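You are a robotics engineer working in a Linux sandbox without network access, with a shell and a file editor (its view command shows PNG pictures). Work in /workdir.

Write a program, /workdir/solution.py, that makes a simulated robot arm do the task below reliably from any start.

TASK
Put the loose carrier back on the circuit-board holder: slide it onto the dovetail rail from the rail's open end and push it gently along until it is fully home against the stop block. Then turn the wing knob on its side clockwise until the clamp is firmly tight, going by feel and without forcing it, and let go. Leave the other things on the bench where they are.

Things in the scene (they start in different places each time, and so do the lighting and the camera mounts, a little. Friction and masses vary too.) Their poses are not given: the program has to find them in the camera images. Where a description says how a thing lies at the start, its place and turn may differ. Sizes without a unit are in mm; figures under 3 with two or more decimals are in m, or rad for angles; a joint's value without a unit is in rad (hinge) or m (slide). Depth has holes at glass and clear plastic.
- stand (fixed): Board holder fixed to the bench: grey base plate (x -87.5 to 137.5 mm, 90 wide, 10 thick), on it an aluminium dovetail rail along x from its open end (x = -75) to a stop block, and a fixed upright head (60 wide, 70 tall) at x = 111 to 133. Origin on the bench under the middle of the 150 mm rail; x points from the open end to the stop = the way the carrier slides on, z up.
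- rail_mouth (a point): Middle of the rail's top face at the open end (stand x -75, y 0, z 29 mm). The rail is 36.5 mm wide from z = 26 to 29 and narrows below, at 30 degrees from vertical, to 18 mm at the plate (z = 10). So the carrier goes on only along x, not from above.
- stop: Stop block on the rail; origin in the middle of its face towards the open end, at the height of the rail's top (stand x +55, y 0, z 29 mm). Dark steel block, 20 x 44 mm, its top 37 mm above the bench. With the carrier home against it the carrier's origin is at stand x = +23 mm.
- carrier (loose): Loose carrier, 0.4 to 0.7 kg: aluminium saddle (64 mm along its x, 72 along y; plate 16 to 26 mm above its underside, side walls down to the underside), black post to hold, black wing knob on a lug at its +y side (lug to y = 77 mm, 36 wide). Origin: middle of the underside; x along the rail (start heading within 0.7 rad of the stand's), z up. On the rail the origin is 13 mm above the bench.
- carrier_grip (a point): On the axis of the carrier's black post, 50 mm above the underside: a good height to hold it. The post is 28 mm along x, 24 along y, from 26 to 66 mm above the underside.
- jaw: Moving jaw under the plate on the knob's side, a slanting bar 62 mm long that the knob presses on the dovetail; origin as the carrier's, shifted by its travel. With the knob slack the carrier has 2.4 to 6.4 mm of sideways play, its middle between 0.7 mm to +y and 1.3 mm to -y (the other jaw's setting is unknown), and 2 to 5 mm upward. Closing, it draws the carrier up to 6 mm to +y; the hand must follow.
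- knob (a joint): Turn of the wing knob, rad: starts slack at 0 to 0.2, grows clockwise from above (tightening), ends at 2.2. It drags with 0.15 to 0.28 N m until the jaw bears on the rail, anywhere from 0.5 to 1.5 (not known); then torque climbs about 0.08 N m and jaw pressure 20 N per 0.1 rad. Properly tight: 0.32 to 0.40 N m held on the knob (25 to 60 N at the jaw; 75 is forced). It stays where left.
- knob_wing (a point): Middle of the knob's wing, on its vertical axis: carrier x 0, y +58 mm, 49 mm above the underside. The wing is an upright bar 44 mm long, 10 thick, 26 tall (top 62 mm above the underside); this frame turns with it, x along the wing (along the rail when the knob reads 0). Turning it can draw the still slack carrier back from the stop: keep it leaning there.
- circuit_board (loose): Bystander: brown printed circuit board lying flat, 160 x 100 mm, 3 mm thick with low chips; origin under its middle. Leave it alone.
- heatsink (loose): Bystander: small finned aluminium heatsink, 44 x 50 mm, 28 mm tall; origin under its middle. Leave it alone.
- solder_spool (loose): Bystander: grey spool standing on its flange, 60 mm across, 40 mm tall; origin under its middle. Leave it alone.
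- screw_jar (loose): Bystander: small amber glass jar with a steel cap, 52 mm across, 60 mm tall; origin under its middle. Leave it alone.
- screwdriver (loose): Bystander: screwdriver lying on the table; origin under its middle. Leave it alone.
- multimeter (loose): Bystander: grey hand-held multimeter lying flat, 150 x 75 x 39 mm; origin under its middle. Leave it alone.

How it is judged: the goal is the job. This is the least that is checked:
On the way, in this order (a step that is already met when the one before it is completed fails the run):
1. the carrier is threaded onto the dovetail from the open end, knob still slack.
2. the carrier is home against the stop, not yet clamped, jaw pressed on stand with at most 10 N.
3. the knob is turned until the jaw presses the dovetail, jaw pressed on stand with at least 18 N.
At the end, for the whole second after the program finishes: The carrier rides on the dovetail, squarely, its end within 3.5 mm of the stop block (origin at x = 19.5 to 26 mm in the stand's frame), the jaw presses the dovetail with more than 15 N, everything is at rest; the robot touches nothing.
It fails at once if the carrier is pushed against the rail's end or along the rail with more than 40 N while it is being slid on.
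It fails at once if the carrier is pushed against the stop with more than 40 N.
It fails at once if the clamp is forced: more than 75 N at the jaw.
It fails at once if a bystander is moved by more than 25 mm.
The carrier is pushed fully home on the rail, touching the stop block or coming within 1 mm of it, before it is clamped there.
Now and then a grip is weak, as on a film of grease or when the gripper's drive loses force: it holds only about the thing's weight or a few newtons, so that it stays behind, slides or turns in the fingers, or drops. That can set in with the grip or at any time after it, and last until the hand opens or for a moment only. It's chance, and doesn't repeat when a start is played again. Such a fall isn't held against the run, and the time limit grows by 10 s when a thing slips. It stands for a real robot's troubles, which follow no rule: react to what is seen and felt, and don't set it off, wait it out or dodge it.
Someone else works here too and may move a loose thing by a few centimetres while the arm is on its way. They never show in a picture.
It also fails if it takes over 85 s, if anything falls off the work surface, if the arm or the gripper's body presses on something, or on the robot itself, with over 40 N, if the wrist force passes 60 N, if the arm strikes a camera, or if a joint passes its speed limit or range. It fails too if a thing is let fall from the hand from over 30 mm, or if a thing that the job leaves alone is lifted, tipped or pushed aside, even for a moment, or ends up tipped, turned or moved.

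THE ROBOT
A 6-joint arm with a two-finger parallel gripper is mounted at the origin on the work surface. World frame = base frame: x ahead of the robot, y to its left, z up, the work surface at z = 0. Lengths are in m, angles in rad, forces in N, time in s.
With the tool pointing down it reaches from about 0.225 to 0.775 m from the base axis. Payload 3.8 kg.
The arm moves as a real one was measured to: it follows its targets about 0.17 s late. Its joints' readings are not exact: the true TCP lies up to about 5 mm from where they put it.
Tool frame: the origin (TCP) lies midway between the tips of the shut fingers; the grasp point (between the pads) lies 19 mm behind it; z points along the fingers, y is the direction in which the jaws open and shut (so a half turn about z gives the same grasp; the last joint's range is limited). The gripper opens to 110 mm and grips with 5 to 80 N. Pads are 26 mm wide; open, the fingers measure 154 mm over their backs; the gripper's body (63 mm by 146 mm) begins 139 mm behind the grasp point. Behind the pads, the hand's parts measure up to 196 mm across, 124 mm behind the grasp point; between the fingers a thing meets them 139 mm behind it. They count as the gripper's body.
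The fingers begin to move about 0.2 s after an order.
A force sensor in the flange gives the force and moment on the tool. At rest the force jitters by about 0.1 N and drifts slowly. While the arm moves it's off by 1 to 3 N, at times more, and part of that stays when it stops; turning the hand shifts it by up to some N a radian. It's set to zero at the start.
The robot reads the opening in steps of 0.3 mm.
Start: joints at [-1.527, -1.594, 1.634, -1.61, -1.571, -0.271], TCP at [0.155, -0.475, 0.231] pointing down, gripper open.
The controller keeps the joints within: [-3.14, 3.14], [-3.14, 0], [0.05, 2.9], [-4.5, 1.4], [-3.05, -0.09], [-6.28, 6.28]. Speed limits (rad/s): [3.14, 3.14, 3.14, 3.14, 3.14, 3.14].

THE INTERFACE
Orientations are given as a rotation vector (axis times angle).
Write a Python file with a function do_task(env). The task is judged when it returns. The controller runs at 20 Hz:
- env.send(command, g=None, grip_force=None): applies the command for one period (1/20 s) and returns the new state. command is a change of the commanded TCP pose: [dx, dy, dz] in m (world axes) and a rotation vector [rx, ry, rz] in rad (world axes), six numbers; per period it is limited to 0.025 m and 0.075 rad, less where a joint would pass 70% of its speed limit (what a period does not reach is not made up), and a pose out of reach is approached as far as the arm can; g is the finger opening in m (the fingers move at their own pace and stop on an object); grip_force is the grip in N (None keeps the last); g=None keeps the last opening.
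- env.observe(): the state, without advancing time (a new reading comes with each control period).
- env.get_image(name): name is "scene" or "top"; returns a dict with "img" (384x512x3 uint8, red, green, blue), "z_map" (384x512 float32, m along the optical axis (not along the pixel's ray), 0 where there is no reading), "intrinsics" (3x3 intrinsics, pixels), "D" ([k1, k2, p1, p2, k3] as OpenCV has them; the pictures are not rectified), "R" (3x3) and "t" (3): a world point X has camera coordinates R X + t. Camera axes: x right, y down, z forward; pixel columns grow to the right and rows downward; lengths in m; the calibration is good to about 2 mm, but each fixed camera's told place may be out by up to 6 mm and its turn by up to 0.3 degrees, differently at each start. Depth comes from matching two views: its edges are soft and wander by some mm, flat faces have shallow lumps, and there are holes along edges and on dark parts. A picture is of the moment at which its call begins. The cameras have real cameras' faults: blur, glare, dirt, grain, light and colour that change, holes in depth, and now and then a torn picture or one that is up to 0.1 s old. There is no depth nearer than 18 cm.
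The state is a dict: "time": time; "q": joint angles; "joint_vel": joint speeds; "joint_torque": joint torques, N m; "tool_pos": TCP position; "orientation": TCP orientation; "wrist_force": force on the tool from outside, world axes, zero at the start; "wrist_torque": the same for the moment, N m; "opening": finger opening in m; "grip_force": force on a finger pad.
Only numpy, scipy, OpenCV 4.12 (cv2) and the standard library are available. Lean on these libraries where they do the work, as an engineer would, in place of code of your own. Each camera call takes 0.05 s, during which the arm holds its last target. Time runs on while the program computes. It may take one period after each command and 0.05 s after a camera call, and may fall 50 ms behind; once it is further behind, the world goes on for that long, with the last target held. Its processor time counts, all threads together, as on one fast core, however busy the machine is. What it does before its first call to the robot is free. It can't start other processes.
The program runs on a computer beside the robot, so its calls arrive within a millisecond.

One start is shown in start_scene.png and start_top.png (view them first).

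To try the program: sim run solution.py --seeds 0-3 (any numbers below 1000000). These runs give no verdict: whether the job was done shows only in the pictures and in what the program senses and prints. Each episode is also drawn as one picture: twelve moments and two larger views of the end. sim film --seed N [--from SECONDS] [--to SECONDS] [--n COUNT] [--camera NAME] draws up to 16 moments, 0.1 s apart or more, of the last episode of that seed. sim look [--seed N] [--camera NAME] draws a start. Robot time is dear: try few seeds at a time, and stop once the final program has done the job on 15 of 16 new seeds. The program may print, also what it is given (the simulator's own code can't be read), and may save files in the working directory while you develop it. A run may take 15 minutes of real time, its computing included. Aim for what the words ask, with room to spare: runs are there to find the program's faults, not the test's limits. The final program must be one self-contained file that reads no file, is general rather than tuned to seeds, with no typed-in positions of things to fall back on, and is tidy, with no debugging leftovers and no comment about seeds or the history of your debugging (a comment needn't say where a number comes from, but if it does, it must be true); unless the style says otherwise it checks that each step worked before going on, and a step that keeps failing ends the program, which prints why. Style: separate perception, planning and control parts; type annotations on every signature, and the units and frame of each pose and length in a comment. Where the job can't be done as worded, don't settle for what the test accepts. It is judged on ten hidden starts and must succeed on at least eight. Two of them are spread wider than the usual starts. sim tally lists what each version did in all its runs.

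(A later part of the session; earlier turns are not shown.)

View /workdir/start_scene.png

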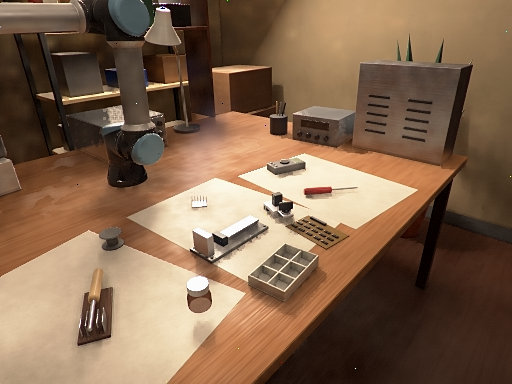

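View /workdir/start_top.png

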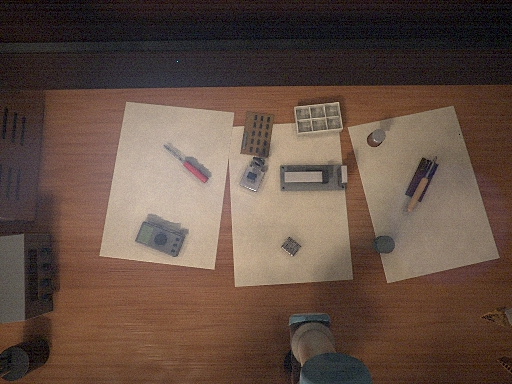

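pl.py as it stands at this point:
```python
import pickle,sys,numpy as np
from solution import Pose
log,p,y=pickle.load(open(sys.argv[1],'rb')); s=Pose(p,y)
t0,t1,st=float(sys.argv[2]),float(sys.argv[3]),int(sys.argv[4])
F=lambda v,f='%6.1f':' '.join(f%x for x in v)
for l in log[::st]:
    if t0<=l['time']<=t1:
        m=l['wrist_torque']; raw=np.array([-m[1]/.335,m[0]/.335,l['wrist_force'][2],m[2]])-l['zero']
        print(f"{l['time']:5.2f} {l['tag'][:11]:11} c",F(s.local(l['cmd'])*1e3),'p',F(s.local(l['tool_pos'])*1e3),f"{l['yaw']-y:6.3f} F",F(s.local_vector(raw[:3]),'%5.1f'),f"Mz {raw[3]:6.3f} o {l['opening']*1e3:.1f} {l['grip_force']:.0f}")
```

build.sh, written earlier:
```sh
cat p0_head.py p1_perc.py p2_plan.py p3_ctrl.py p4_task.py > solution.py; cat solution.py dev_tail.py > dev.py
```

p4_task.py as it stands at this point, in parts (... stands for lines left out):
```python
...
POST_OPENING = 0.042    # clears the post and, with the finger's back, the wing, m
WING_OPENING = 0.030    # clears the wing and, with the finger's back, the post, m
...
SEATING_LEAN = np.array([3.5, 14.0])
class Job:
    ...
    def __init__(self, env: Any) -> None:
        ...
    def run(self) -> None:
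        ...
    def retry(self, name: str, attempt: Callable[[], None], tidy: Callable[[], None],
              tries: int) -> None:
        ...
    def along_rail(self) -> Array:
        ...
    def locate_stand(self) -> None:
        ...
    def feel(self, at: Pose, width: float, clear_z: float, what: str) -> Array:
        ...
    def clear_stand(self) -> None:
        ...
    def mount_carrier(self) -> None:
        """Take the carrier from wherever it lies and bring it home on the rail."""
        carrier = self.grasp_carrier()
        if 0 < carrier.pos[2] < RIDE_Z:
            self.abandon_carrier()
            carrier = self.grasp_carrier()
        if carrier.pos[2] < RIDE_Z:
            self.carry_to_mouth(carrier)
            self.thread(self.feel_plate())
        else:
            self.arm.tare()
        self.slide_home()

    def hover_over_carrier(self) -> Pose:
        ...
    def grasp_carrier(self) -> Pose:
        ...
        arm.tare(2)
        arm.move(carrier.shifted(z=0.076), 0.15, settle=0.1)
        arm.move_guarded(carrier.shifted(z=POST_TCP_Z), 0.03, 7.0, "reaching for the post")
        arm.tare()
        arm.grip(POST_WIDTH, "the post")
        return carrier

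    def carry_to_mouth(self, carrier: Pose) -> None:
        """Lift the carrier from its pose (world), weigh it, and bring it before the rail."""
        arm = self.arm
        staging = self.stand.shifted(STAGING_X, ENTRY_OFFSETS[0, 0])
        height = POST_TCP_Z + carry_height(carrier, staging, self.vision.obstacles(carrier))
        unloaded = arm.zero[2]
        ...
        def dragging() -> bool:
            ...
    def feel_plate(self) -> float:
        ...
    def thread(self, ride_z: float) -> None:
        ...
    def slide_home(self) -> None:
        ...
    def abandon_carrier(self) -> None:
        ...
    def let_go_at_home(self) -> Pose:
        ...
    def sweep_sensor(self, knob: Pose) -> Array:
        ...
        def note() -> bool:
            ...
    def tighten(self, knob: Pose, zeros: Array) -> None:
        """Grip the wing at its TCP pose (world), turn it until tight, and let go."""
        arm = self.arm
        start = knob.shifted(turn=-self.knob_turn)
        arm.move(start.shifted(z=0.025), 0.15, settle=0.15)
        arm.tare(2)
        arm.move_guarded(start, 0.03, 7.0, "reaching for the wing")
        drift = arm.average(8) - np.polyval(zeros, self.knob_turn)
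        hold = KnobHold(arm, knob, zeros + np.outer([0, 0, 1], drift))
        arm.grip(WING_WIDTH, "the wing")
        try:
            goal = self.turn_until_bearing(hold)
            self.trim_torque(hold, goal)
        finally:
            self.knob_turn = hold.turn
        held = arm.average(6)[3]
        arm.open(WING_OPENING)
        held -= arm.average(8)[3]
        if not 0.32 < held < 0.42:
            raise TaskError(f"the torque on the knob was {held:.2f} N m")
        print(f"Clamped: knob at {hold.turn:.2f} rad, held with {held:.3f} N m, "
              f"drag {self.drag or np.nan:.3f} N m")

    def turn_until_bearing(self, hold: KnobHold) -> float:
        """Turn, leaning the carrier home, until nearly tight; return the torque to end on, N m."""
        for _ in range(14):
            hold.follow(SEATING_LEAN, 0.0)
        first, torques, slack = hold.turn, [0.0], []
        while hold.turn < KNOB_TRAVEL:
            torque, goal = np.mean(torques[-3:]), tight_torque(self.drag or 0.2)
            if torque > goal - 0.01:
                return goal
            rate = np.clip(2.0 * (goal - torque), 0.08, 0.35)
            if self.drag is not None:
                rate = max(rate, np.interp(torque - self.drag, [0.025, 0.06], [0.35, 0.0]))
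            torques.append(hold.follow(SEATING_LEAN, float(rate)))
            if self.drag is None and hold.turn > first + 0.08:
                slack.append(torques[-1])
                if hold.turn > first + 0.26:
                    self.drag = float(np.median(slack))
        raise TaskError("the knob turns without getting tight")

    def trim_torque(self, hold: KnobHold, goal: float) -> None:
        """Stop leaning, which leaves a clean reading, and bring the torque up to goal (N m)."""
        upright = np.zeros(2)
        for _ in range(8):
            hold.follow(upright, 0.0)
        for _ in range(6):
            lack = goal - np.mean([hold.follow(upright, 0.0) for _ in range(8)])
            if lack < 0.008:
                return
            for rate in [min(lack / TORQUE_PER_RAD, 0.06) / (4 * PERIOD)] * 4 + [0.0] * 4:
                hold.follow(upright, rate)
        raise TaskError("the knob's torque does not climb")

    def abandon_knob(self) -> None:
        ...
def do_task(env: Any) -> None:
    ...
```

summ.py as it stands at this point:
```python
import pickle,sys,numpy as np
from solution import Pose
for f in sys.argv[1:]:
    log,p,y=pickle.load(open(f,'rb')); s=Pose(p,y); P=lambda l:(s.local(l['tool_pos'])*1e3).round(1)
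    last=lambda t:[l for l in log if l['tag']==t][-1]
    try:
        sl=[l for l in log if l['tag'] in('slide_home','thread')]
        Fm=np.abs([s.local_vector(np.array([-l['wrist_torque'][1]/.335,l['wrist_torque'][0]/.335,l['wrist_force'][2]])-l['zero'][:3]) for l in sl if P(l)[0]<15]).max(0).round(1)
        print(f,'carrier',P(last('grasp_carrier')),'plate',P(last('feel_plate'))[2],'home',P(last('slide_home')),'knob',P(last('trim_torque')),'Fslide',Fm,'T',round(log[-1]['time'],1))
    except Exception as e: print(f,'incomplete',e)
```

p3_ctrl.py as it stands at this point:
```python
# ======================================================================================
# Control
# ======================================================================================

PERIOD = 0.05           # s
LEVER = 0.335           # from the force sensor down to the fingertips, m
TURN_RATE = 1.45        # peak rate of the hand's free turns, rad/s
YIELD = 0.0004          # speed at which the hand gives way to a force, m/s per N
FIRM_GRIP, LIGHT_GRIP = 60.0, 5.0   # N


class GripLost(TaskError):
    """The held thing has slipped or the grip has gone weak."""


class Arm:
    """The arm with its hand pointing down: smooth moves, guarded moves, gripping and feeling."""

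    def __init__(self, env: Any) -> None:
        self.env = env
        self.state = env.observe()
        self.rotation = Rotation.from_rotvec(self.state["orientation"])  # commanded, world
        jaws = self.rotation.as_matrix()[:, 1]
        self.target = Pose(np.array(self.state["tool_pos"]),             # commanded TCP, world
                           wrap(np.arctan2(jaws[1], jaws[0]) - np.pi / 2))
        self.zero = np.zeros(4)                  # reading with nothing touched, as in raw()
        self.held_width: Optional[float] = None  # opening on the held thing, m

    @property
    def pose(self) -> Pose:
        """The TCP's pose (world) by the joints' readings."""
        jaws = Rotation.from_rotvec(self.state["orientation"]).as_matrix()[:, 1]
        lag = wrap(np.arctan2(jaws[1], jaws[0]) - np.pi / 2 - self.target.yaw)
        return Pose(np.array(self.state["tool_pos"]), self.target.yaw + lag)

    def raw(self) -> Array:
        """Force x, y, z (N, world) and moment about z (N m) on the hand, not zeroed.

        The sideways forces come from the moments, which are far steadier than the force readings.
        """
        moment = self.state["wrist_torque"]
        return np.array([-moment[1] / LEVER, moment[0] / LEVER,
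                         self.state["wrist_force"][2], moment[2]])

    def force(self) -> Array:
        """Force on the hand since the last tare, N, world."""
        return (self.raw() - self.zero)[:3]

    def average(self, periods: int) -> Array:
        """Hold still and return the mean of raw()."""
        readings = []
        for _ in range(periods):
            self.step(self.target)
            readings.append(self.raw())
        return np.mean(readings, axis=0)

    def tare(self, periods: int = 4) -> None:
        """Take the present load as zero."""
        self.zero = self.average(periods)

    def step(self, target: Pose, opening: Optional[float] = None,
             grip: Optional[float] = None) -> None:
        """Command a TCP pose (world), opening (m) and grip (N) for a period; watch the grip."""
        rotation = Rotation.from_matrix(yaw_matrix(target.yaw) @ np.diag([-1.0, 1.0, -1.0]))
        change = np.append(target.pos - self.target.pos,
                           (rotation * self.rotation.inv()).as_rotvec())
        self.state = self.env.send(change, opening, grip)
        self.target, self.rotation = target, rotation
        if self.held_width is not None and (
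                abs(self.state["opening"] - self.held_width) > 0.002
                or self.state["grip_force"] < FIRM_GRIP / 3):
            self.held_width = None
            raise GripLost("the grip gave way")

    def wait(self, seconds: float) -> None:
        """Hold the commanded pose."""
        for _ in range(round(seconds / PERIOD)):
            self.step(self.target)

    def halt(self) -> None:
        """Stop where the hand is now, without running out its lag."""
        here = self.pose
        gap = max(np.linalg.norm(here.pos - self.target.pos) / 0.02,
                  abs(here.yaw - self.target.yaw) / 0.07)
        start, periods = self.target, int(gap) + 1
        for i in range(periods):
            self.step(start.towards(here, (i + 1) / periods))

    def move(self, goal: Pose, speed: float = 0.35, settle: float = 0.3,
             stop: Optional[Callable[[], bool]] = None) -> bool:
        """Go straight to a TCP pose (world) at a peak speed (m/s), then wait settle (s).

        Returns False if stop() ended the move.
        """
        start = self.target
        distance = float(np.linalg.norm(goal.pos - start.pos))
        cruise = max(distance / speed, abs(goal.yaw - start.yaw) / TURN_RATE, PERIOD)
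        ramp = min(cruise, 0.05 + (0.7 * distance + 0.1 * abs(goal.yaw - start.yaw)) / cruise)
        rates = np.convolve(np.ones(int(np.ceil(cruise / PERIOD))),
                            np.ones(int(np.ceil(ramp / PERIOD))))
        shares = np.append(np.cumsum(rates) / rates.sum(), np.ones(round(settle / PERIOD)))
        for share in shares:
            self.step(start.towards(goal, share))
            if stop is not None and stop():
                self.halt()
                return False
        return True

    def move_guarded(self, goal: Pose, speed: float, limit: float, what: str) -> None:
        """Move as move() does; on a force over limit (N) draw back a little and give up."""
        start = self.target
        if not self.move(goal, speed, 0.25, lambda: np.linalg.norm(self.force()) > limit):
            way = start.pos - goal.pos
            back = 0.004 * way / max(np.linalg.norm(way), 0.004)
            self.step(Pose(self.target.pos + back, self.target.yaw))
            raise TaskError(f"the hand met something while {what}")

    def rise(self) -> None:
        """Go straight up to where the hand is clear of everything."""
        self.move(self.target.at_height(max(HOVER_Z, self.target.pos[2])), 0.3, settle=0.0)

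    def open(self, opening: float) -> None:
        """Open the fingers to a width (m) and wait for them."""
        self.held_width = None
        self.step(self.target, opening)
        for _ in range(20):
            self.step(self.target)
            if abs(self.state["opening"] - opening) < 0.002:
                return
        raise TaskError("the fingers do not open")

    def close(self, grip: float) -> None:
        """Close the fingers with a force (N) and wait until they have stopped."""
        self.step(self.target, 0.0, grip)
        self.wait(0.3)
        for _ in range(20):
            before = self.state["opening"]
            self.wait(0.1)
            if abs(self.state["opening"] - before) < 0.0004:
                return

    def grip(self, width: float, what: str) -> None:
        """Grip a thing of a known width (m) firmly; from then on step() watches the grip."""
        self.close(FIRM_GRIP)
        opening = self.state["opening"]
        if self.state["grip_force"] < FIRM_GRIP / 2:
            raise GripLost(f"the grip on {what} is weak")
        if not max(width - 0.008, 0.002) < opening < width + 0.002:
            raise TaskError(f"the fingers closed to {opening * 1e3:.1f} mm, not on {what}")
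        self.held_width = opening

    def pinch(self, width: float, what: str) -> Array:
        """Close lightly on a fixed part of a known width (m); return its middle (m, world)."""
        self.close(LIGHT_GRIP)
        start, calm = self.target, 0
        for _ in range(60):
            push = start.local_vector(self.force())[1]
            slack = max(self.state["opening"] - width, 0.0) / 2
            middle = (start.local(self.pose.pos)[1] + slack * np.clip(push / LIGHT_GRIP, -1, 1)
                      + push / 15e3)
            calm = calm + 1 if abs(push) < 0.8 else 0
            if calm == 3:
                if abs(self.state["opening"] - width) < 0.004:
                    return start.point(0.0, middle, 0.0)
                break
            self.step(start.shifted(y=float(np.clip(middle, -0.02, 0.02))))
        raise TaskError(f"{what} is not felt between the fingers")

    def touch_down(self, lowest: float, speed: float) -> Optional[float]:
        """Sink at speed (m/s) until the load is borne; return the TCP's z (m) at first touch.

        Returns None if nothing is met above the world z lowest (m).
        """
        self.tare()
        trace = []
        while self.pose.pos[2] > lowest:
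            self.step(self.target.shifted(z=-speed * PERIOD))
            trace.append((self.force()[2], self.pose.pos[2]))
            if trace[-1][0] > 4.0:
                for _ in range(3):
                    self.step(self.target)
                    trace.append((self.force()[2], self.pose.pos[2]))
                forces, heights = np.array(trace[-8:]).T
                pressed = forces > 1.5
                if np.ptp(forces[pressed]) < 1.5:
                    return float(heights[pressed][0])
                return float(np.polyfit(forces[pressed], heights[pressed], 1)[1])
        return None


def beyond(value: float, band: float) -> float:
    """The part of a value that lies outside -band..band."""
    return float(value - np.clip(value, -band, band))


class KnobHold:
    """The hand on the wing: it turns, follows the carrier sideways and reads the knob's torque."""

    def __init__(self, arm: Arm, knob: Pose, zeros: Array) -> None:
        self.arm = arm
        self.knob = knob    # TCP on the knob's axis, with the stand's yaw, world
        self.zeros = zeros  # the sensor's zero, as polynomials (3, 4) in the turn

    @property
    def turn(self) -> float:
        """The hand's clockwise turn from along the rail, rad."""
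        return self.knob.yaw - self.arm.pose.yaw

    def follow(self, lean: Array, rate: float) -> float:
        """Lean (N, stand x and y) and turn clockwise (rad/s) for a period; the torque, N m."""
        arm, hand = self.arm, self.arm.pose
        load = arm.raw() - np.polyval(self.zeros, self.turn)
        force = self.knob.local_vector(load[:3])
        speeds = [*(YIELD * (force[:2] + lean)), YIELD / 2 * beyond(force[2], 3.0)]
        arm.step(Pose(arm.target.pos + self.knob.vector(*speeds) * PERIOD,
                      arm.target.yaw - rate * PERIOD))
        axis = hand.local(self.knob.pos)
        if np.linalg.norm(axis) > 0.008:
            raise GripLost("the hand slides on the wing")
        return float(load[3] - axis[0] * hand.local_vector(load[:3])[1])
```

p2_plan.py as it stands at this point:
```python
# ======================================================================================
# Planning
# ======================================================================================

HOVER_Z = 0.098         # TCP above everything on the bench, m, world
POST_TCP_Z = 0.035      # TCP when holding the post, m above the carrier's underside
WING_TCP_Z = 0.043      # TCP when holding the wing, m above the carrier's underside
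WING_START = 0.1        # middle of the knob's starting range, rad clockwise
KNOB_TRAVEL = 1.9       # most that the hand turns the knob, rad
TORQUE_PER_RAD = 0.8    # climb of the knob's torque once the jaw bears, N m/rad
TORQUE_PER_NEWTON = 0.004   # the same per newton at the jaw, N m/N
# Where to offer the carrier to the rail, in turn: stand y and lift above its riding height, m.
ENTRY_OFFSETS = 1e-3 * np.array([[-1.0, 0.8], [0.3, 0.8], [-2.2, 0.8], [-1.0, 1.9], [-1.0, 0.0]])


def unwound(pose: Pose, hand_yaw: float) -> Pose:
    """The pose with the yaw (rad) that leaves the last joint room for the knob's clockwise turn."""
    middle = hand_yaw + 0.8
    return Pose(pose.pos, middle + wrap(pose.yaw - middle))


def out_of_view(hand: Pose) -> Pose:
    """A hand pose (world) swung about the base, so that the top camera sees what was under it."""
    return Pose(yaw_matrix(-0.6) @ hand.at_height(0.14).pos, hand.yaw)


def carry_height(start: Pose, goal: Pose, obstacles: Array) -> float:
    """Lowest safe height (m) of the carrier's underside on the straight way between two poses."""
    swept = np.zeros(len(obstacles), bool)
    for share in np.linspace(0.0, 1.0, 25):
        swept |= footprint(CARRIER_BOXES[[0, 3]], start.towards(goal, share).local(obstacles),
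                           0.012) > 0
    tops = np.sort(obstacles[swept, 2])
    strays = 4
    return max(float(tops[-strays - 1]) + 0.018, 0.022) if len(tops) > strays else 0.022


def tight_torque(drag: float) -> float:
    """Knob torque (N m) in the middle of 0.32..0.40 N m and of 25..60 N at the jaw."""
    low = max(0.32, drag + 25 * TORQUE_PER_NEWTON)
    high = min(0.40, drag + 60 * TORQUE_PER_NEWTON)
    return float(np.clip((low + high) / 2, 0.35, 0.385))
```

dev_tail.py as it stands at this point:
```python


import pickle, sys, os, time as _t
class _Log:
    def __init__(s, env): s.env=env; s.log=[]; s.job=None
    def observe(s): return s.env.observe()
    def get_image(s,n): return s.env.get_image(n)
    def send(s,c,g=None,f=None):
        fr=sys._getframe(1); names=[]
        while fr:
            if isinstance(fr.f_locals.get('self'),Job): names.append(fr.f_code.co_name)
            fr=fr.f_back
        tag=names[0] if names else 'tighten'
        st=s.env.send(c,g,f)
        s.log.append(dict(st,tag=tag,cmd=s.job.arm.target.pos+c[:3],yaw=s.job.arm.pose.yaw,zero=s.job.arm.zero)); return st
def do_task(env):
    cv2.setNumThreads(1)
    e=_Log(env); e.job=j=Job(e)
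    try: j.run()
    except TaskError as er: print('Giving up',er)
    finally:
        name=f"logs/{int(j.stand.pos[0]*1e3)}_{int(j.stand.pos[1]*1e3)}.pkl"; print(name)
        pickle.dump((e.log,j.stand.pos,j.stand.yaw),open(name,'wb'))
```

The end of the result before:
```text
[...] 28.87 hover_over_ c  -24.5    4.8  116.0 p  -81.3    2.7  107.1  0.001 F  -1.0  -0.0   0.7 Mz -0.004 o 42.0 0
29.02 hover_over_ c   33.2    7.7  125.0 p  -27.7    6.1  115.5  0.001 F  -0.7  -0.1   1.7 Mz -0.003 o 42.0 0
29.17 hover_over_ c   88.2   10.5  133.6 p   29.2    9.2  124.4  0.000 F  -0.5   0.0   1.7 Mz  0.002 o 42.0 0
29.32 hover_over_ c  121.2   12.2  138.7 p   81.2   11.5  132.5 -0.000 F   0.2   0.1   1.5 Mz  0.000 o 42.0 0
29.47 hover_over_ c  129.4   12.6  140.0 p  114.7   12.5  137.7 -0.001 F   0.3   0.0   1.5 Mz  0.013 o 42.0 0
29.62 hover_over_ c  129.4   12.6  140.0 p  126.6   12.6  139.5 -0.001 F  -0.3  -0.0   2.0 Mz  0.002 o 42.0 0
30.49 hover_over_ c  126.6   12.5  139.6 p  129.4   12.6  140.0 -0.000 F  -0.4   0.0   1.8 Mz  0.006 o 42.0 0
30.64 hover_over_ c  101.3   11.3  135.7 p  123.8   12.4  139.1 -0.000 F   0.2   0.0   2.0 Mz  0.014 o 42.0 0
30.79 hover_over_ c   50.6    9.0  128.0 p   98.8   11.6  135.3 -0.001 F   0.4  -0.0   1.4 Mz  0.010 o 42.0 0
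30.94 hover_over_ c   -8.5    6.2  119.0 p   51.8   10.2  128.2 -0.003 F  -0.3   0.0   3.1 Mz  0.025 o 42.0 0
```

```bash
cd /workdir; python3 - <<'E'
import pickle,glob
for f in glob.glob('logs/*'):
    log=pickle.load(open(f,'rb'))[0]
    for t in ('carry_to_mouth','slide_home','turn_until_bearing'):
        L=[l for l in log if l['tag']==t]; print(f,t,round(min(l['grip_force'] for l in L),1),round(max(l['grip_force'] for l in L),1),end=' | ')
    print()
def sub(s,a,b):
    assert s.count(a)==1,a
    return s.replace(a,b)
s=open('p3_ctrl.py').read()
s=sub(s,'''< FIRM_GRIP / 3''','''< WEAK_GRIP''')
s=sub(s,'''< FIRM_GRIP / 2''','''< WEAK_GRIP''')
s=sub(s,'''FIRM_GRIP, LIGHT_GRIP = 60.0, 5.0   # N''','''FIRM_GRIP = 60.0        # N
LIGHT_GRIP = 5.0        # N
WEAK_GRIP = 45.0        # a firm grip that reads less than this has failed, N''')
s=sub(s,'''        self.close(FIRM_GRIP)
''','''        self.close(FIRM_GRIP)
        self.wait(0.1)
''')
open('p3_ctrl.py','w').write(s)
s=open('p2_plan.py').read()
i=s.index('    """Knob torque (N m) in the middle')
s=s[:i]+'''    """Knob torque (N m), well inside 0.32..0.40, that adds about 35 N at the jaw to the drag."""
    return float(np.clip(drag + 35 * TORQUE_PER_NEWTON, 0.345, 0.38))


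'''
s=sub(s,"TORQUE_PER_RAD = 0.8    # climb of the knob's torque once the jaw bears, N m/rad\nTORQUE_PER_NEWTON = 0.004   # the same per newton at the jaw, N m/N\n","TORQUE_PER_NEWTON = 0.08 / 20   # knob torque per force at the jaw, N m/N\n")
open('p2_plan.py','w').write(s)
s=open('p4_task.py').read()
i=s.index('        for _ in range(8):\n            hold.follow(upright'); j=s.index('        raise TaskError("the knob\'s torque does not climb")')
s=s[:i]+'''        torques = [hold.follow(upright, 0.0) for _ in range(10)]
        for _ in range(round(4.0 / PERIOD)):
            torques.append(hold.follow(upright, 0.04))
            if np.mean(torques[-6:]) > goal - 0.008:
                return
'''+s[j:]
s=sub(s,"if torque > goal - 0.01:","if torque > goal - 0.02:")
s=sub(s,"0.32 < held < 0.42","0.32 < held < 0.41")
s=sub(s,"        held = arm.average(6)[3]","        arm.wait(0.15)\n        held = arm.average(6)[3]")
open('p4_task.py','w').write(s)
s=open('dev_tail.py').read()
s=sub(s,"    try: j.run()\n",'''    try:
        j.run(); print('done at',round(j.arm.state['time'],1))
        y=j.along_rail()[1]-KNOB_Y
        print('post x', j.stand.local(j.feel(j.stand.shifted(HOME_X,y,.06,np.pi/2),.028,.082,'post'))[0]*1e3)
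''')
open('dev_tail.py','w').write(s)
E
sh build.sh; rm logs/*; sim run dev.py --seeds 5,8,9,10 | grep -v drawn; python3 summ.py logs/*
```

```text
logs/613_-46.pkl carry_to_mouth 59.9 59.9 | logs/613_-46.pkl slide_home 59.9 60.0 | logs/613_-46.pkl turn_until_bearing 59.7 59.8 | 
logs/499_15.pkl carry_to_mouth 60.0 60.0 | logs/499_15.pkl slide_home 60.0 60.0 | logs/499_15.pkl turn_until_bearing 60.0 60.0 | 
logs/623_4.pkl carry_to_mouth 59.8 59.8 | logs/623_4.pkl slide_home 59.8 59.9 | logs/623_4.pkl turn_until_bearing 59.9 60.0 | 
logs/495_64.pkl carry_to_mouth 59.9 60.0 | logs/495_64.pkl slide_home 60.0 60.0 | logs/495_64.pkl turn_until_bearing 59.9 60.0 | 
logs/441_-7.pkl carry_to_mouth 59.7 59.7 | logs/441_-7.pkl slide_home 59.7 59.7 | logs/441_-7.pkl turn_until_bearing 60.0 60.0 | 
logs/420_90.pkl carry_to_mouth 23.5 60.0 | logs/420_90.pkl slide_home 60.0 60.0 | logs/420_90.pkl turn_until_bearing 59.5 59.6 | 
seed 5: ran (64.43 s, 0.98 s of it while the program computed)
  peaks (forces smoothed over 0.04 s; joint_speed as a share of its limit): {'wrist_N': 17.13, 'joint_speed': 0.54}
  printed:
    20.8 s, mounting the carrier: the carrier does not meet the base plate where it should
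    Clamped: knob at 0.73 rad, held with 0.399 N m, drag 0.283 N m
    done at 58.1
    post x 21.654950281404627
    logs/613_-46.pkl
seed 8: ran (56.34 s, 0.89 s of it while the program computed)
  peaks (forces smoothed over 0.04 s; joint_speed as a share of its limit): {'wrist_N': 15.44, 'joint_speed': 0.57}; upsets: ['carrier was moved 16 mm at 8.1 s']
  printed:
    12.5 s: the carrier has been moved, looking again
    Clamped: knob at 1.17 rad, held with 0.404 N m, drag 0.253 N m
    done at 49.7
    post x 21.3919884198705
    logs/420_90.pkl
seed 9: ran (57.32 s, 1.17 s of it while the program computed)
  peaks (forces smoothed over 0.04 s; joint_speed as a share of its limit): {'wrist_N': 15.24, 'joint_speed': 0.53}; upsets: ['carrier was moved 22 mm at 12.1 s']
  printed:
    12.8 s: the carrier has been moved, looking again
    Clamped: knob at 1.17 rad, held with 0.384 N m, drag 0.269 N m
    done at 50.7
    post x 21.90858091818811
    logs/484_-148.pkl
seed 10: ran (50.14 s, 0.59 s of it while the program computed)
  peaks (forces smoothed over 0.04 s; joint_speed as a share of its limit): {'wrist_N': 15.77, 'joint_speed': 0.54}
  printed:
    Clamped: knob at 0.68 rad, held with 0.381 N m, drag 0.256 N m
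    done at 43.8
    post x 22.197494819714993
    logs/614_-7.pkl
4 run
logs/420_90.pkl carrier [-194.4  156.4   34.9] plate 44.7 home [25.3  2.5 48.7] knob [21.8 59.9 56.2] Fslide [ 0.6  2.1 11.9] T 55.0
logs/484_-148.pkl carrier [-319.3  -10.2   35.1] plate 44.7 home [27.9  2.3 48.5] knob [21.8 59.9 56. ] Fslide [ 0.7  2.2 11.3] T 56.0
logs/613_-46.pkl carrier [-138.9    1.    34.9] plate 44.4 home [25.1  0.7 48.7] knob [21.8 58.7 56. ] Fslide [1.1 2.  9.8] T 63.1
logs/614_-7.pkl carrier [-137.2 -226.9   34.9] plate 44.4 home [22.9  0.7 48.5] knob [22.5 58.7 56.1] Fslide [ 0.5  2.1 10.4] T 48.8
```

```bash
cd /workdir; python3 pl.py logs/613_-46.pkl 15 24 3;  python3 pl.py logs/420_90.pkl 33 36 2;  python3 pl.py logs/420_90.pkl 41 50 3
```

```text
15.13 grasp_carri c -244.8 -105.9   35.0 p -244.7 -105.9   36.5 -0.554 F   0.0  -0.2   0.5 Mz -0.011 o 42.0 0
15.28 grasp_carri c -244.8 -105.9   35.0 p -244.7 -105.9   35.3 -0.554 F  -0.1  -0.2   0.6 Mz -0.020 o 42.0 0
15.43 grasp_carri c -244.8 -105.9   35.0 p -244.8 -105.9   35.0 -0.554 F  -0.1  -0.2   0.3 Mz -0.020 o 42.0 0
15.58 grasp_carri c -244.8 -105.9   35.0 p -244.8 -105.9   35.0 -0.554 F  -0.0  -0.0   0.2 Mz -0.003 o 42.0 0
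15.73 grasp_carri c -244.8 -105.9   35.0 p -244.8 -105.9   35.0 -0.554 F  -0.0  -0.0   0.0 Mz -0.003 o 32.8 0
15.88 grasp_carri c -244.8 -105.9   35.0 p -244.7 -105.9   34.9 -0.554 F  -0.2   0.0  -0.6 Mz -0.021 o 21.9 60
16.03 grasp_carri c -244.8 -105.9   35.0 p -244.7 -105.9   34.9 -0.554 F  -0.2  -0.1  -0.6 Mz -0.018 o 21.9 60
16.18 carry_to_mo c -244.8 -105.9   42.3 p -244.6 -106.4   35.4 -0.554 F  -0.1  -0.1  -7.0 Mz  0.006 o 21.9 60
16.33 carry_to_mo c -244.8 -105.9   53.3 p -244.6 -106.4   42.0 -0.554 F   0.1   0.2  -6.4 Mz  0.025 o 21.9 60
16.48 carry_to_mo c -244.8 -105.9   57.0 p -244.7 -106.2   51.3 -0.554 F   0.0   0.1  -4.9 Mz  0.039 o 21.9 60
16.63 carry_to_mo c -244.8 -105.9   57.0 p -244.7 -106.2   55.5 -0.554 F  -0.2   0.0  -5.5 Mz -0.015 o 21.9 60
16.78 carry_to_mo c -244.8 -105.9   57.0 p -244.7 -106.3   56.3 -0.554 F  -0.2  -0.1  -5.5 Mz -0.006 o 21.9 60
16.93 carry_to_mo c -244.8 -105.9   57.0 p -244.7 -106.3   56.4 -0.554 F  -0.1  -0.1  -5.0 Mz  0.016 o 21.9 60
17.08 carry_to_mo c -238.5  -99.6   57.0 p -243.9 -105.6   56.4 -0.553 F  -0.4  -0.5   0.2 Mz -0.005 o 21.9 60
17.23 carry_to_mo c -223.8  -84.9   57.0 p -237.5  -99.0   56.5 -0.531 F  -0.6  -0.3  -0.4 Mz -0.032 o 21.9 60
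17.38 carry_to_mo c -208.1  -69.2   57.0 p -224.4  -85.8   56.5 -0.470 F  -0.1  -0.1   0.7 Mz  0.019 o 21.9 60
17.53 carry_to_mo c -192.4  -53.4   57.0 p -209.2  -70.6   56.4 -0.392 F  -0.1  -0.0  -0.1 Mz  0.007 o 21.9 60
17.68 carry_to_mo c -176.7  -37.7   57.0 p -193.6  -54.9   56.4 -0.310 F  -0.1  -0.1  -2.3 Mz -0.009 o 21.9 60
17.83 carry_to_mo c -161.0  -22.0   57.0 p -177.9  -39.2   56.4 -0.227 F  -0.1  -0.0  -2.4 Mz  0.008 o 21.9 60
17.98 carry_to_mo c -146.3   -7.3   57.0 p -162.2  -23.5   56.4 -0.144 F  -0.1  -0.0  -1.9 Mz  0.022 o 21.9 60
18.13 carry_to_mo c -140.0   -1.0   57.0 p -148.4   -9.8   56.5 -0.066 F   0.5   0.1   0.1 Mz  0.006 o 21.9 60
18.28 carry_to_mo c -140.0   -1.0   56.0 p -141.7   -3.2   56.3 -0.018 F   0.3  -0.1  -0.6 Mz  0.011 o 21.9 60
18.43 carry_to_mo c -140.0   -1.0   53.0 p -140.3   -1.7   54.7 -0.004 F  -0.0  -0.2  -0.0 Mz  0.003 o 21.9 60
18.58 carry_to_mo c -140.0   -1.0   53.0 p -140.0   -1.6   52.8 -0.001 F   0.0  -0.3  -0.2 Mz  0.002 o 21.9 60
18.73 carry_to_mo c -137.8   -1.0   53.0 p -139.9   -1.5   52.4 -0.000 F  -0.2  -0.4   0.1 Mz  0.011 o 21.9 60
18.88 carry_to_mo c -133.3   -1.0   53.0 p -137.6   -1.5   52.4  0.000 F  -0.2  -0.2   0.1 Mz  0.005 o 21.9 60
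19.03 carry_to_mo c -128.9   -1.0   53.0 p -133.5   -1.5   52.4  0.000 F  -0.0  -0.3  -0.1 Mz -0.004 o 21.9 60
19.18 carry_to_mo c -124.4   -1.0   53.0 p -129.1   -1.5   52.4 -0.000 F  -0.1  -0.5  -0.2 Mz -0.030 o 21.9 60
19.33 carry_to_mo c -119.9   -1.0   53.0 p -124.7   -1.5   52.4 -0.000 F  -0.0  -0.2  -0.6 Mz  0.025 o 21.9 60
19.48 carry_to_mo c -115.5   -1.0   53.0 p -120.2   -1.5   52.4 -0.000 F   0.1  -0.2   0.1 Mz  0.038 o 21.9 60
19.63 carry_to_mo c -113.2   -1.0   53.0 p -115.9   -1.5   52.4 -0.000 F   0.1  -0.2  -0.5 Mz  0.018 o 21.9 60
19.78 carry_to_mo c -113.2   -1.0   53.0 p -113.7   -1.4   52.4 -0.000 F   0.1  -0.2   0.1 Mz  0.018 o 21.9 60
19.93 feel_plate  c -113.2   -1.0   53.0 p -113.3   -1.5   52.3 -0.000 F   0.0  -0.3   0.2 Mz  0.029 o 20.7 60
20.08 feel_plate  c -113.2   -1.0   52.7 p -113.3   -1.5   52.4 -0.000 F  -0.0   0.4   0.2 Mz -0.002 o 20.7 60
20.23 feel_plate  c -113.2   -1.0   51.8 p -113.2   -1.5   52.0 -0.000 F  -0.0   0.4   0.4 Mz  0.003 o 20.7 60
20.38 feel_plate  c -113.2   -1.0   50.9 p -113.3   -1.5   51.2 -0.000 F   0.0   0.3   0.3 Mz  0.019 o 20.7 60
20.53 feel_plate  c -113.2   -1.0   50.0 p -113.3   -1.4   50.4 -0.000 F  -0.1   0.3   2.7 Mz  0.006 o 20.7 60
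20.68 feel_plate  c -113.2   -1.0   49.4 p -113.3   -1.2   49.9  0.000 F  -0.1   0.0   6.2 Mz  0.006 o 20.7 60
20.83 abandon_car c -113.3   -1.0   49.7 p -113.3   -1.0   49.6  0.000 F  -0.1  -0.3   8.8 Mz  0.005 o 20.7 60
20.98 abandon_car c -114.1   -1.0   49.7 p -113.3   -1.0   49.7  0.000 F   0.1   0.2  -0.6 Mz  0.007 o 20.7 60
21.13 abandon_car c -118.5   -1.0   49.7 p -114.5   -1.0   49.6 -0.000 F   1.5   1.0  -1.8 Mz  0.002 o 20.7 60
21.28 abandon_car c -122.9   -1.0   49.7 p -118.1   -1.1   49.6 -0.000 F   1.4   1.0  -2.2 Mz  0.011 o 20.7 60
21.43 abandon_car c -127.4   -1.0   49.7 p -122.6   -1.3   49.4 -0.000 F  -1.0   0.1  -7.8 Mz -0.002 o 20.7 60
21.58 abandon_car c -131.8   -1.0   49.7 p -127.1   -1.5   49.1  0.000 F  -0.2   0.4  -7.4 Mz  0.000 o 20.7 60
21.73 abandon_car c -136.3   -1.0   49.7 p -131.5   -1.5   49.0 -0.000 F  -0.1   0.4  -7.9 Mz -0.003 o 20.7 60
21.88 abandon_car c -140.0   -1.0   49.7 p -135.9   -1.5   49.1  0.000 F  -0.3   0.5  -7.9 Mz  0.001 o 20.7 60
22.03 abandon_car c -140.0   -1.0   49.7 p -139.1   -1.5   49.0  0.000 F  -0.3   0.5  -7.6 Mz  0.016 o 20.7 60
22.18 abandon_car c -140.0   -1.0   49.7 p -139.8   -1.5   49.0  0.000 F  -0.2   0.4  -7.9 Mz -0.001 o 20.7 60
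22.33 abandon_car c -140.0   -1.0   49.7 p -139.9   -1.5   49.0  0.000 F  -0.2   0.5  -7.9 Mz -0.005 o 20.7 60
22.48 abandon_car c -140.0   -1.0   49.7 p -140.0   -1.5   49.1 -0.000 F  -0.2   0.5  -7.9 Mz  0.004 o 20.7 60
22.63 abandon_car c -140.0   -1.0   47.4 p -140.0   -1.5   48.6 -0.000 F  -0.0  -0.1   0.4 Mz -0.016 o 20.7 60
22.78 abandon_car c -140.0   -1.0   45.2 p -140.0   -1.5   46.9 -0.000 F  -0.1  -0.1   0.7 Mz -0.023 o 20.7 60
22.93 abandon_car c -140.0   -1.0   42.9 p -140.0   -1.5   44.7  0.000 F   0.1  -0.0   0.2 Mz  0.005 o 20.7 60
23.08 abandon_car c -140.0   -1.0   40.7 p -140.0   -1.5   42.5  0.000 F  -0.0  -0.0  -0.4 Mz -0.005 o 20.7 60
23.23 abandon_car c -140.0   -1.0   38.4 p -139.9   -1.4   40.4  0.000 F   0.1  -1.0   7.4 Mz -0.007 o 20.7 60
23.38 abandon_car c -140.0   -1.0   38.4 p -140.1   -0.6   40.0  0.000 F   0.5  -4.0  21.2 Mz -0.039 o 20.7 60
23.53 abandon_car c -140.0   -1.0   38.4 p -140.1   -0.4   39.9  0.000 F   0.5  -4.4  22.7 Mz -0.039 o 20.7 60
23.68 abandon_car c -140.0   -1.0   38.4 p -140.0   -1.0   38.8  0.000 F   0.1  -0.2   5.6 Mz  0.007 o 37.7 0
23.83 abandon_car c -140.0   -1.0   49.6 p -140.0   -1.2   39.0  0.000 F   0.2   0.1   4.6 Mz  0.034 o 41.8 0
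23.98 abandon_car c -140.0   -1.0   86.8 p -139.9   -1.4   53.0 -0.000 F  -0.1   0.2   3.5 Mz -0.021 o 42.0 0
33.04 slide_home  c   24.9    3.3   49.5 p   23.5    2.5   48.9  0.000 F  -0.4  -2.5  -1.0 Mz  0.035 o 21.9 60
33.14 slide_home  c   25.5    3.3   49.5 p   24.2    2.5   48.9  0.000 F  -0.3  -2.4  -0.9 Mz  0.042 o 21.9 60
33.24 slide_home  c   26.2    3.3   49.5 p   24.8    2.5   48.9  0.000 F  -2.2  -2.3  -1.1 Mz  0.072 o 21.9 60
33.34 slide_home  c   26.7    3.3   49.5 p   25.0    2.5   48.8  0.000 F  -5.6  -2.2  -0.5 Mz  0.110 o 21.9 60
33.44 slide_home  c   27.0    3.3   49.5 p   25.2    2.5   48.8  0.000 F  -8.6  -2.2  -0.1 Mz  0.103 o 21.9 60
33.54 slide_home  c   27.0    3.3   49.5 p   25.3    2.5   48.7  0.001 F -10.4  -2.3   0.0 Mz  0.098 o 21.9 60
33.64 slide_home  c   27.0    3.3   49.5 p   25.3    2.5   48.7  0.001 F -11.2  -2.4   0.5 Mz  0.080 o 21.9 60
33.74 let_go_at_h c   25.3    2.5   48.7 p   25.3    2.5   48.7  0.001 F -11.2  -2.5   0.6 Mz  0.077 o 21.9 60
33.84 let_go_at_h c   25.3    2.5   48.7 p   25.0    2.4   48.6  0.001 F  -6.4  -0.0   0.5 Mz  0.057 o 21.9 60
33.94 let_go_at_h c   25.3    2.5   48.7 p   24.9    2.3   48.5  0.001 F  -3.9   0.7   0.5 Mz  0.065 o 21.9 60
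34.04 let_go_at_h c   25.3    2.5   48.7 p   24.9    2.2   48.4  0.001 F  -3.1   0.5   0.3 Mz  0.046 o 21.9 60
34.14 let_go_at_h c   25.3    2.5   48.7 p   24.8    2.2   48.4  0.001 F  -2.8   0.5   0.2 Mz  0.050 o 21.9 60
34.24 let_go_at_h c   25.3    2.5   48.7 p   25.3    2.4   48.7  0.001 F   0.1   0.2   5.3 Mz  0.005 o 38.0 0
34.34 let_go_at_h c   25.3    2.5   51.8 p   25.3    2.5   48.7  0.001 F  -0.0   0.2   5.2 Mz -0.001 o 41.5 0
34.44 let_go_at_h c   25.3    2.5   67.2 p   25.3    2.3   50.9  0.001 F   0.0   0.1   4.3 Mz  0.005 o 42.0 0
34.54 let_go_at_h c   25.3    2.5   88.8 p   25.2    2.2   60.9  0.001 F  -0.0   0.0   3.3 Mz  0.002 o 42.0 0
34.64 let_go_at_h c   25.3    2.5   98.0 p   25.4    2.8   77.3  0.001 F  -0.1   0.2   4.7 Mz  0.001 o 42.0 0
34.74 sweep_senso c   25.2    4.8   98.0 p   25.5    3.0   90.1  0.001 F   0.1   0.0   6.7 Mz  0.008 o 42.0 0
34.84 sweep_senso c   24.8   16.4   98.0 p   25.3    4.6   95.4  0.001 F   0.0  -0.4   6.0 Mz -0.001 o 42.0 0
34.94 sweep_senso c   23.9   37.3   98.0 p   25.0   12.0   97.3  0.001 F  -0.0  -0.6   4.3 Mz  0.022 o 32.0 0
35.04 sweep_senso c   23.3   53.5   98.0 p   24.5   27.0   98.1  0.001 F   0.0   0.0   5.3 Mz -0.016 o 30.2 0
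35.14 sweep_senso c   23.0   60.5   98.0 p   23.9   43.1   98.3  0.000 F   0.0   0.6   3.5 Mz -0.008 o 30.0 0
35.24 sweep_senso c   23.0   60.5   98.0 p   23.4   53.8   98.1  0.000 F   0.0   0.7   5.3 Mz -0.001 o 30.0 0
35.34 sweep_senso c   23.0   60.5   98.0 p   23.1   58.2   97.9  0.000 F  -0.0   0.3   5.5 Mz -0.012 o 30.0 0
35.44 sweep_senso c   23.0   60.5   98.0 p   23.0   59.7   98.0 -0.014 F  -0.0   0.2   5.8 Mz -0.000 o 30.0 0
35.54 sweep_senso c   23.0   60.5   98.0 p   23.0   60.2   98.0 -0.073 F  -0.0   0.1   5.6 Mz -0.012 o 30.0 0
35.64 sweep_senso c   23.0   60.5   98.0 p   23.0   60.4   98.0 -0.179 F   0.0   0.1   5.3 Mz -0.042 o 30.0 0
35.74 sweep_senso c   23.0   60.5   98.0 p   23.0   60.4   98.0 -0.308 F   0.0   0.1   5.1 Mz -0.042 o 30.0 0
35.84 sweep_senso c   23.0   60.5   98.0 p   23.0   60.5   98.0 -0.444 F   0.1   0.1   5.5 Mz -0.077 o 30.0 0
35.94 sweep_senso c   23.0   60.5   98.0 p   23.0   60.5   98.0 -0.584 F   0.0   0.1   4.6 Mz -0.084 o 30.0 0
41.09 turn_until_ c   23.3   61.1   56.0 p   23.1   60.0   55.7 -0.100 F   0.6  -4.5  -0.4 Mz  0.164 o 7.5 60
41.24 turn_until_ c   23.5   61.6   56.0 p   23.2   60.2   55.6 -0.100 F  -0.3  -6.5  -0.4 Mz  0.158 o 7.5 60
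41.39 turn_until_ c   23.7   62.0   56.0 p   23.2   60.5   55.4 -0.100 F  -1.3  -8.6  -0.7 Mz  0.154 o 7.5 60
41.54 turn_until_ c   23.8   62.3   56.0 p   23.3   60.6   55.3 -0.100 F  -1.9 -10.1  -0.7 Mz  0.153 o 7.5 60
41.69 turn_until_ c   23.9   62.5   56.0 p   23.3   60.8   55.2 -0.100 F  -2.5 -11.3  -0.5 Mz  0.157 o 7.5 60
41.84 turn_until_ c   23.9   62.7   56.0 p   23.4   60.8   55.1 -0.111 F  -2.3 -12.3   0.5 Mz  0.268 o 7.5 60
41.99 turn_until_ c   24.0   62.8   56.0 p   23.4   60.9   55.1 -0.151 F  -2.6 -13.1   1.3 Mz  0.246 o 7.5 60
42.14 turn_until_ c   24.1   62.8   56.0 p   23.5   60.9   55.1 -0.189 F  -2.9 -13.6   1.6 Mz  0.259 o 7.5 60
42.29 turn_until_ c   24.1   62.8   56.0 p   23.5   60.9   55.0 -0.220 F  -3.1 -13.9   1.1 Mz  0.245 o 7.5 60
42.44 turn_until_ c   24.1   62.8   56.0 p   23.5   60.9   55.0 -0.249 F  -3.2 -14.1   1.4 Mz  0.244 o 7.5 60
42.59 turn_until_ c   24.1   62.8   56.0 p   23.5   60.9   55.0 -0.277 F  -3.4 -14.2   1.0 Mz  0.245 o 7.5 60
42.74 turn_until_ c   24.2   62.8   56.0 p   23.5   60.9   55.0 -0.304 F  -3.4 -14.3   1.5 Mz  0.239 o 7.5 60
42.89 turn_until_ c   24.2   62.8   56.0 p   23.5   60.8   55.0 -0.330 F  -3.4 -14.3   1.4 Mz  0.230 o 7.5 60
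43.04 turn_until_ c   24.2   62.8   56.0 p   23.5   60.8   55.0 -0.358 F  -3.5 -14.3   1.2 Mz  0.231 o 7.5 60
43.19 turn_until_ c   24.2   62.8   56.0 p   23.5   60.8   55.0 -0.389 F  -3.4 -14.5   2.2 Mz  0.235 o 7.5 60
43.34 turn_until_ c   24.2   62.7   56.0 p   23.5   60.8   55.0 -0.433 F  -3.5 -14.5   1.0 Mz  0.215 o 7.5 60
43.49 turn_until_ c   24.2   62.7   56.0 p   23.5   60.7   55.0 -0.484 F  -3.5 -14.6   0.9 Mz  0.222 o 7.5 60
43.64 turn_until_ c   24.2   62.7   56.0 p   23.5   60.7   55.0 -0.536 F  -3.7 -14.6   1.7 Mz  0.237 o 7.5 60
43.79 turn_until_ c   24.1   62.6   56.0 p   23.4   60.7   55.0 -0.588 F  -4.1 -14.3   1.5 Mz  0.219 o 7.5 60
43.94 turn_until_ c   24.1   62.6   56.0 p   23.3   60.7   55.0 -0.641 F  -4.6 -14.1   1.5 Mz  0.237 o 7.5 60
44.09 turn_until_ c   24.0   62.6   56.0 p   23.2   60.8   55.0 -0.693 F  -5.3 -13.9   3.4 Mz  0.209 o 7.5 60
44.24 turn_until_ c   23.9   62.6   56.0 p   23.1   60.8   55.1 -0.742 F  -5.5 -13.8   1.6 Mz  0.196 o 7.5 60
44.39 turn_until_ c   23.8   62.7   56.0 p   23.0   60.8   55.1 -0.789 F  -5.7 -13.7   2.2 Mz  0.200 o 7.5 60
44.54 turn_until_ c   23.7   62.7   56.0 p   22.8   60.9   55.1 -0.840 F  -5.9 -13.7   1.8 Mz  0.218 o 7.5 60
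44.69 turn_until_ c   23.5   62.7   56.0 p   22.7   60.9   55.1 -0.892 F  -6.0 -13.9   4.0 Mz  0.214 o 7.5 60
44.84 turn_until_ c   23.4   62.7   56.1 p   22.6   60.9   55.2 -0.933 F  -5.7 -13.9   3.2 Mz  0.207 o 7.5 60
44.99 turn_until_ c   23.2   62.7   56.1 p   22.5   60.9   55.2 -0.961 F  -5.4 -14.0   4.3 Mz  0.213 o 7.5 60
45.14 turn_until_ c   23.1   62.7   56.2 p   22.4   60.9   55.3 -0.984 F  -5.0 -14.1   2.9 Mz  0.220 o 7.5 60
45.29 turn_until_ c   23.0   62.7   56.2 p   22.3   60.9   55.3 -1.007 F  -4.7 -14.3   3.7 Mz  0.228 o 7.5 60
45.44 turn_until_ c   23.0   62.7   56.2 p   22.3   60.9   55.4 -1.028 F  -4.5 -14.4   3.3 Mz  0.246 o 7.5 60
45.59 turn_until_ c   22.9   62.7   56.2 p   22.3   60.9   55.4 -1.048 F  -4.2 -14.5   4.1 Mz  0.228 o 7.5 60
45.74 turn_until_ c   22.9   62.6   56.3 p   22.2   60.9   55.4 -1.065 F  -4.1 -14.6   4.0 Mz  0.249 o 7.5 60
45.89 turn_until_ c   22.9   62.6   56.3 p   22.2   60.9   55.5 -1.081 F  -4.0 -14.6   4.5 Mz  0.255 o 7.5 60
46.04 turn_until_ c   22.8   62.6   56.4 p   22.2   60.8   55.5 -1.095 F  -3.8 -14.5   4.5 Mz  0.259 o 7.5 60
46.19 trim_torque c   22.6   61.7   56.4 p   22.2   60.7   55.6 -1.107 F  -3.5 -13.3   3.7 Mz  0.246 o 7.5 60
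46.34 trim_torque c   22.4   61.0   56.5 p   22.1   60.5   55.8 -1.111 F  -2.6  -9.6   1.7 Mz  0.251 o 7.5 60
46.49 trim_torque c   22.3   60.5   56.5 p   22.1   60.2   56.0 -1.112 F  -1.8  -6.2  -0.3 Mz  0.217 o 7.5 60
46.64 trim_torque c   22.2   60.2   56.5 p   22.0   60.0   56.1 -1.112 F  -1.2  -3.2  -1.3 Mz  0.218 o 7.5 60
46.79 trim_torque c   22.1   60.1   56.5 p   22.0   59.9   56.2 -1.115 F  -0.7  -0.7  -3.2 Mz  0.248 o 7.5 60
46.94 trim_torque c   22.1   60.1   56.5 p   21.9   59.9   56.2 -1.120 F  -0.5   0.2  -4.2 Mz  0.252 o 7.5 60
47.09 trim_torque c   22.0   60.1   56.4 p   21.9   59.9   56.2 -1.126 F  -0.5   0.3  -4.0 Mz  0.250 o 7.5 60
47.24 trim_torque c   22.0   60.1   56.4 p   21.9   59.9   56.2 -1.132 F  -0.3   0.1  -3.6 Mz  0.250 o 7.5 60
47.39 trim_torque c   22.0   60.1   56.4 p   21.9   59.9   56.2 -1.138 F  -0.4  -0.1  -3.7 Mz  0.268 o 7.5 60
47.54 trim_torque c   22.0   60.1   56.4 p   21.9   59.9   56.2 -1.144 F  -0.3  -0.1  -3.7 Mz  0.264 o 7.5 60
47.69 trim_torque c   22.0   60.1   56.4 p   21.8   59.9   56.2 -1.150 F  -0.2  -0.1  -3.5 Mz  0.264 o 7.5 60
47.84 trim_torque c   21.9   60.1   56.4 p   21.8   59.9   56.2 -1.156 F  -0.2  -0.1  -3.4 Mz  0.285 o 7.5 60
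47.99 tighten     c   21.9   60.1   56.4 p   21.8   59.9   56.2 -1.162 F  -0.2  -0.1  -3.0 Mz  0.276 o 7.5 60
48.14 tighten     c   21.9   60.1   56.4 p   21.8   59.9   56.2 -1.167 F  -0.2  -0.1  -2.9 Mz  0.279 o 7.5 60
48.29 tighten     c   21.9   60.1   56.4 p   21.8   59.9   56.2 -1.168 F  -0.1  -0.1  -3.0 Mz  0.295 o 7.5 60
48.44 tighten     c   21.9   60.1   56.4 p   21.8   59.9   56.2 -1.168 F  -0.1  -0.1  -2.9 Mz  0.291 o 7.5 60
48.59 tighten     c   21.9   60.1   56.4 p   21.8   59.9   56.2 -1.168 F  -0.2  -0.1  -3.0 Mz  0.281 o 7.5 60
48.74 tighten     c   21.9   60.1   56.4 p   21.9   60.1   56.4 -1.169 F  -0.0  -0.0  -0.4 Mz -0.119 o 28.5 0
48.89 tighten     c   21.9   60.1   56.4 p   21.9   60.1   56.4 -1.169 F   0.0  -0.0  -0.2 Mz -0.125 o 30.0 0
49.04 tighten     c   21.9   60.1   56.4 p   21.9   60.1   56.4 -1.169 F  -0.0  -0.0  -0.3 Mz -0.109 o 30.0 0
49.19 run         c   21.9   60.1   61.0 p   21.9   60.1   56.4 -1.169 F  -0.0   0.0  -0.6 Mz -0.118 o 30.0 0
49.34 run         c   21.9   60.1   93.4 p   21.9   59.7   65.3 -1.169 F  -0.0  -0.0  -1.8 Mz -0.127 o 30.0 0
49.49 run         c   21.9   60.1   98.0 p   22.1   60.6   88.1 -1.169 F  -0.0   0.1   0.2 Mz -0.105 o 30.0 0
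49.64 run         c   21.9   60.1   98.0 p   22.0   60.3   96.2 -1.169 F   0.0  -0.0  -0.3 Mz -0.118 o 30.0 0
49.79 feel        c   21.9   59.8   98.0 p   21.9   60.2   97.7 -1.169 F  -0.0   0.0  -0.1 Mz -0.131 o 30.0 0
49.94 feel        c   22.0   57.1   98.0 p   22.0   59.5   97.9 -1.157 F  -0.0   0.0  -1.1 Mz -0.127 o 39.2 0
```

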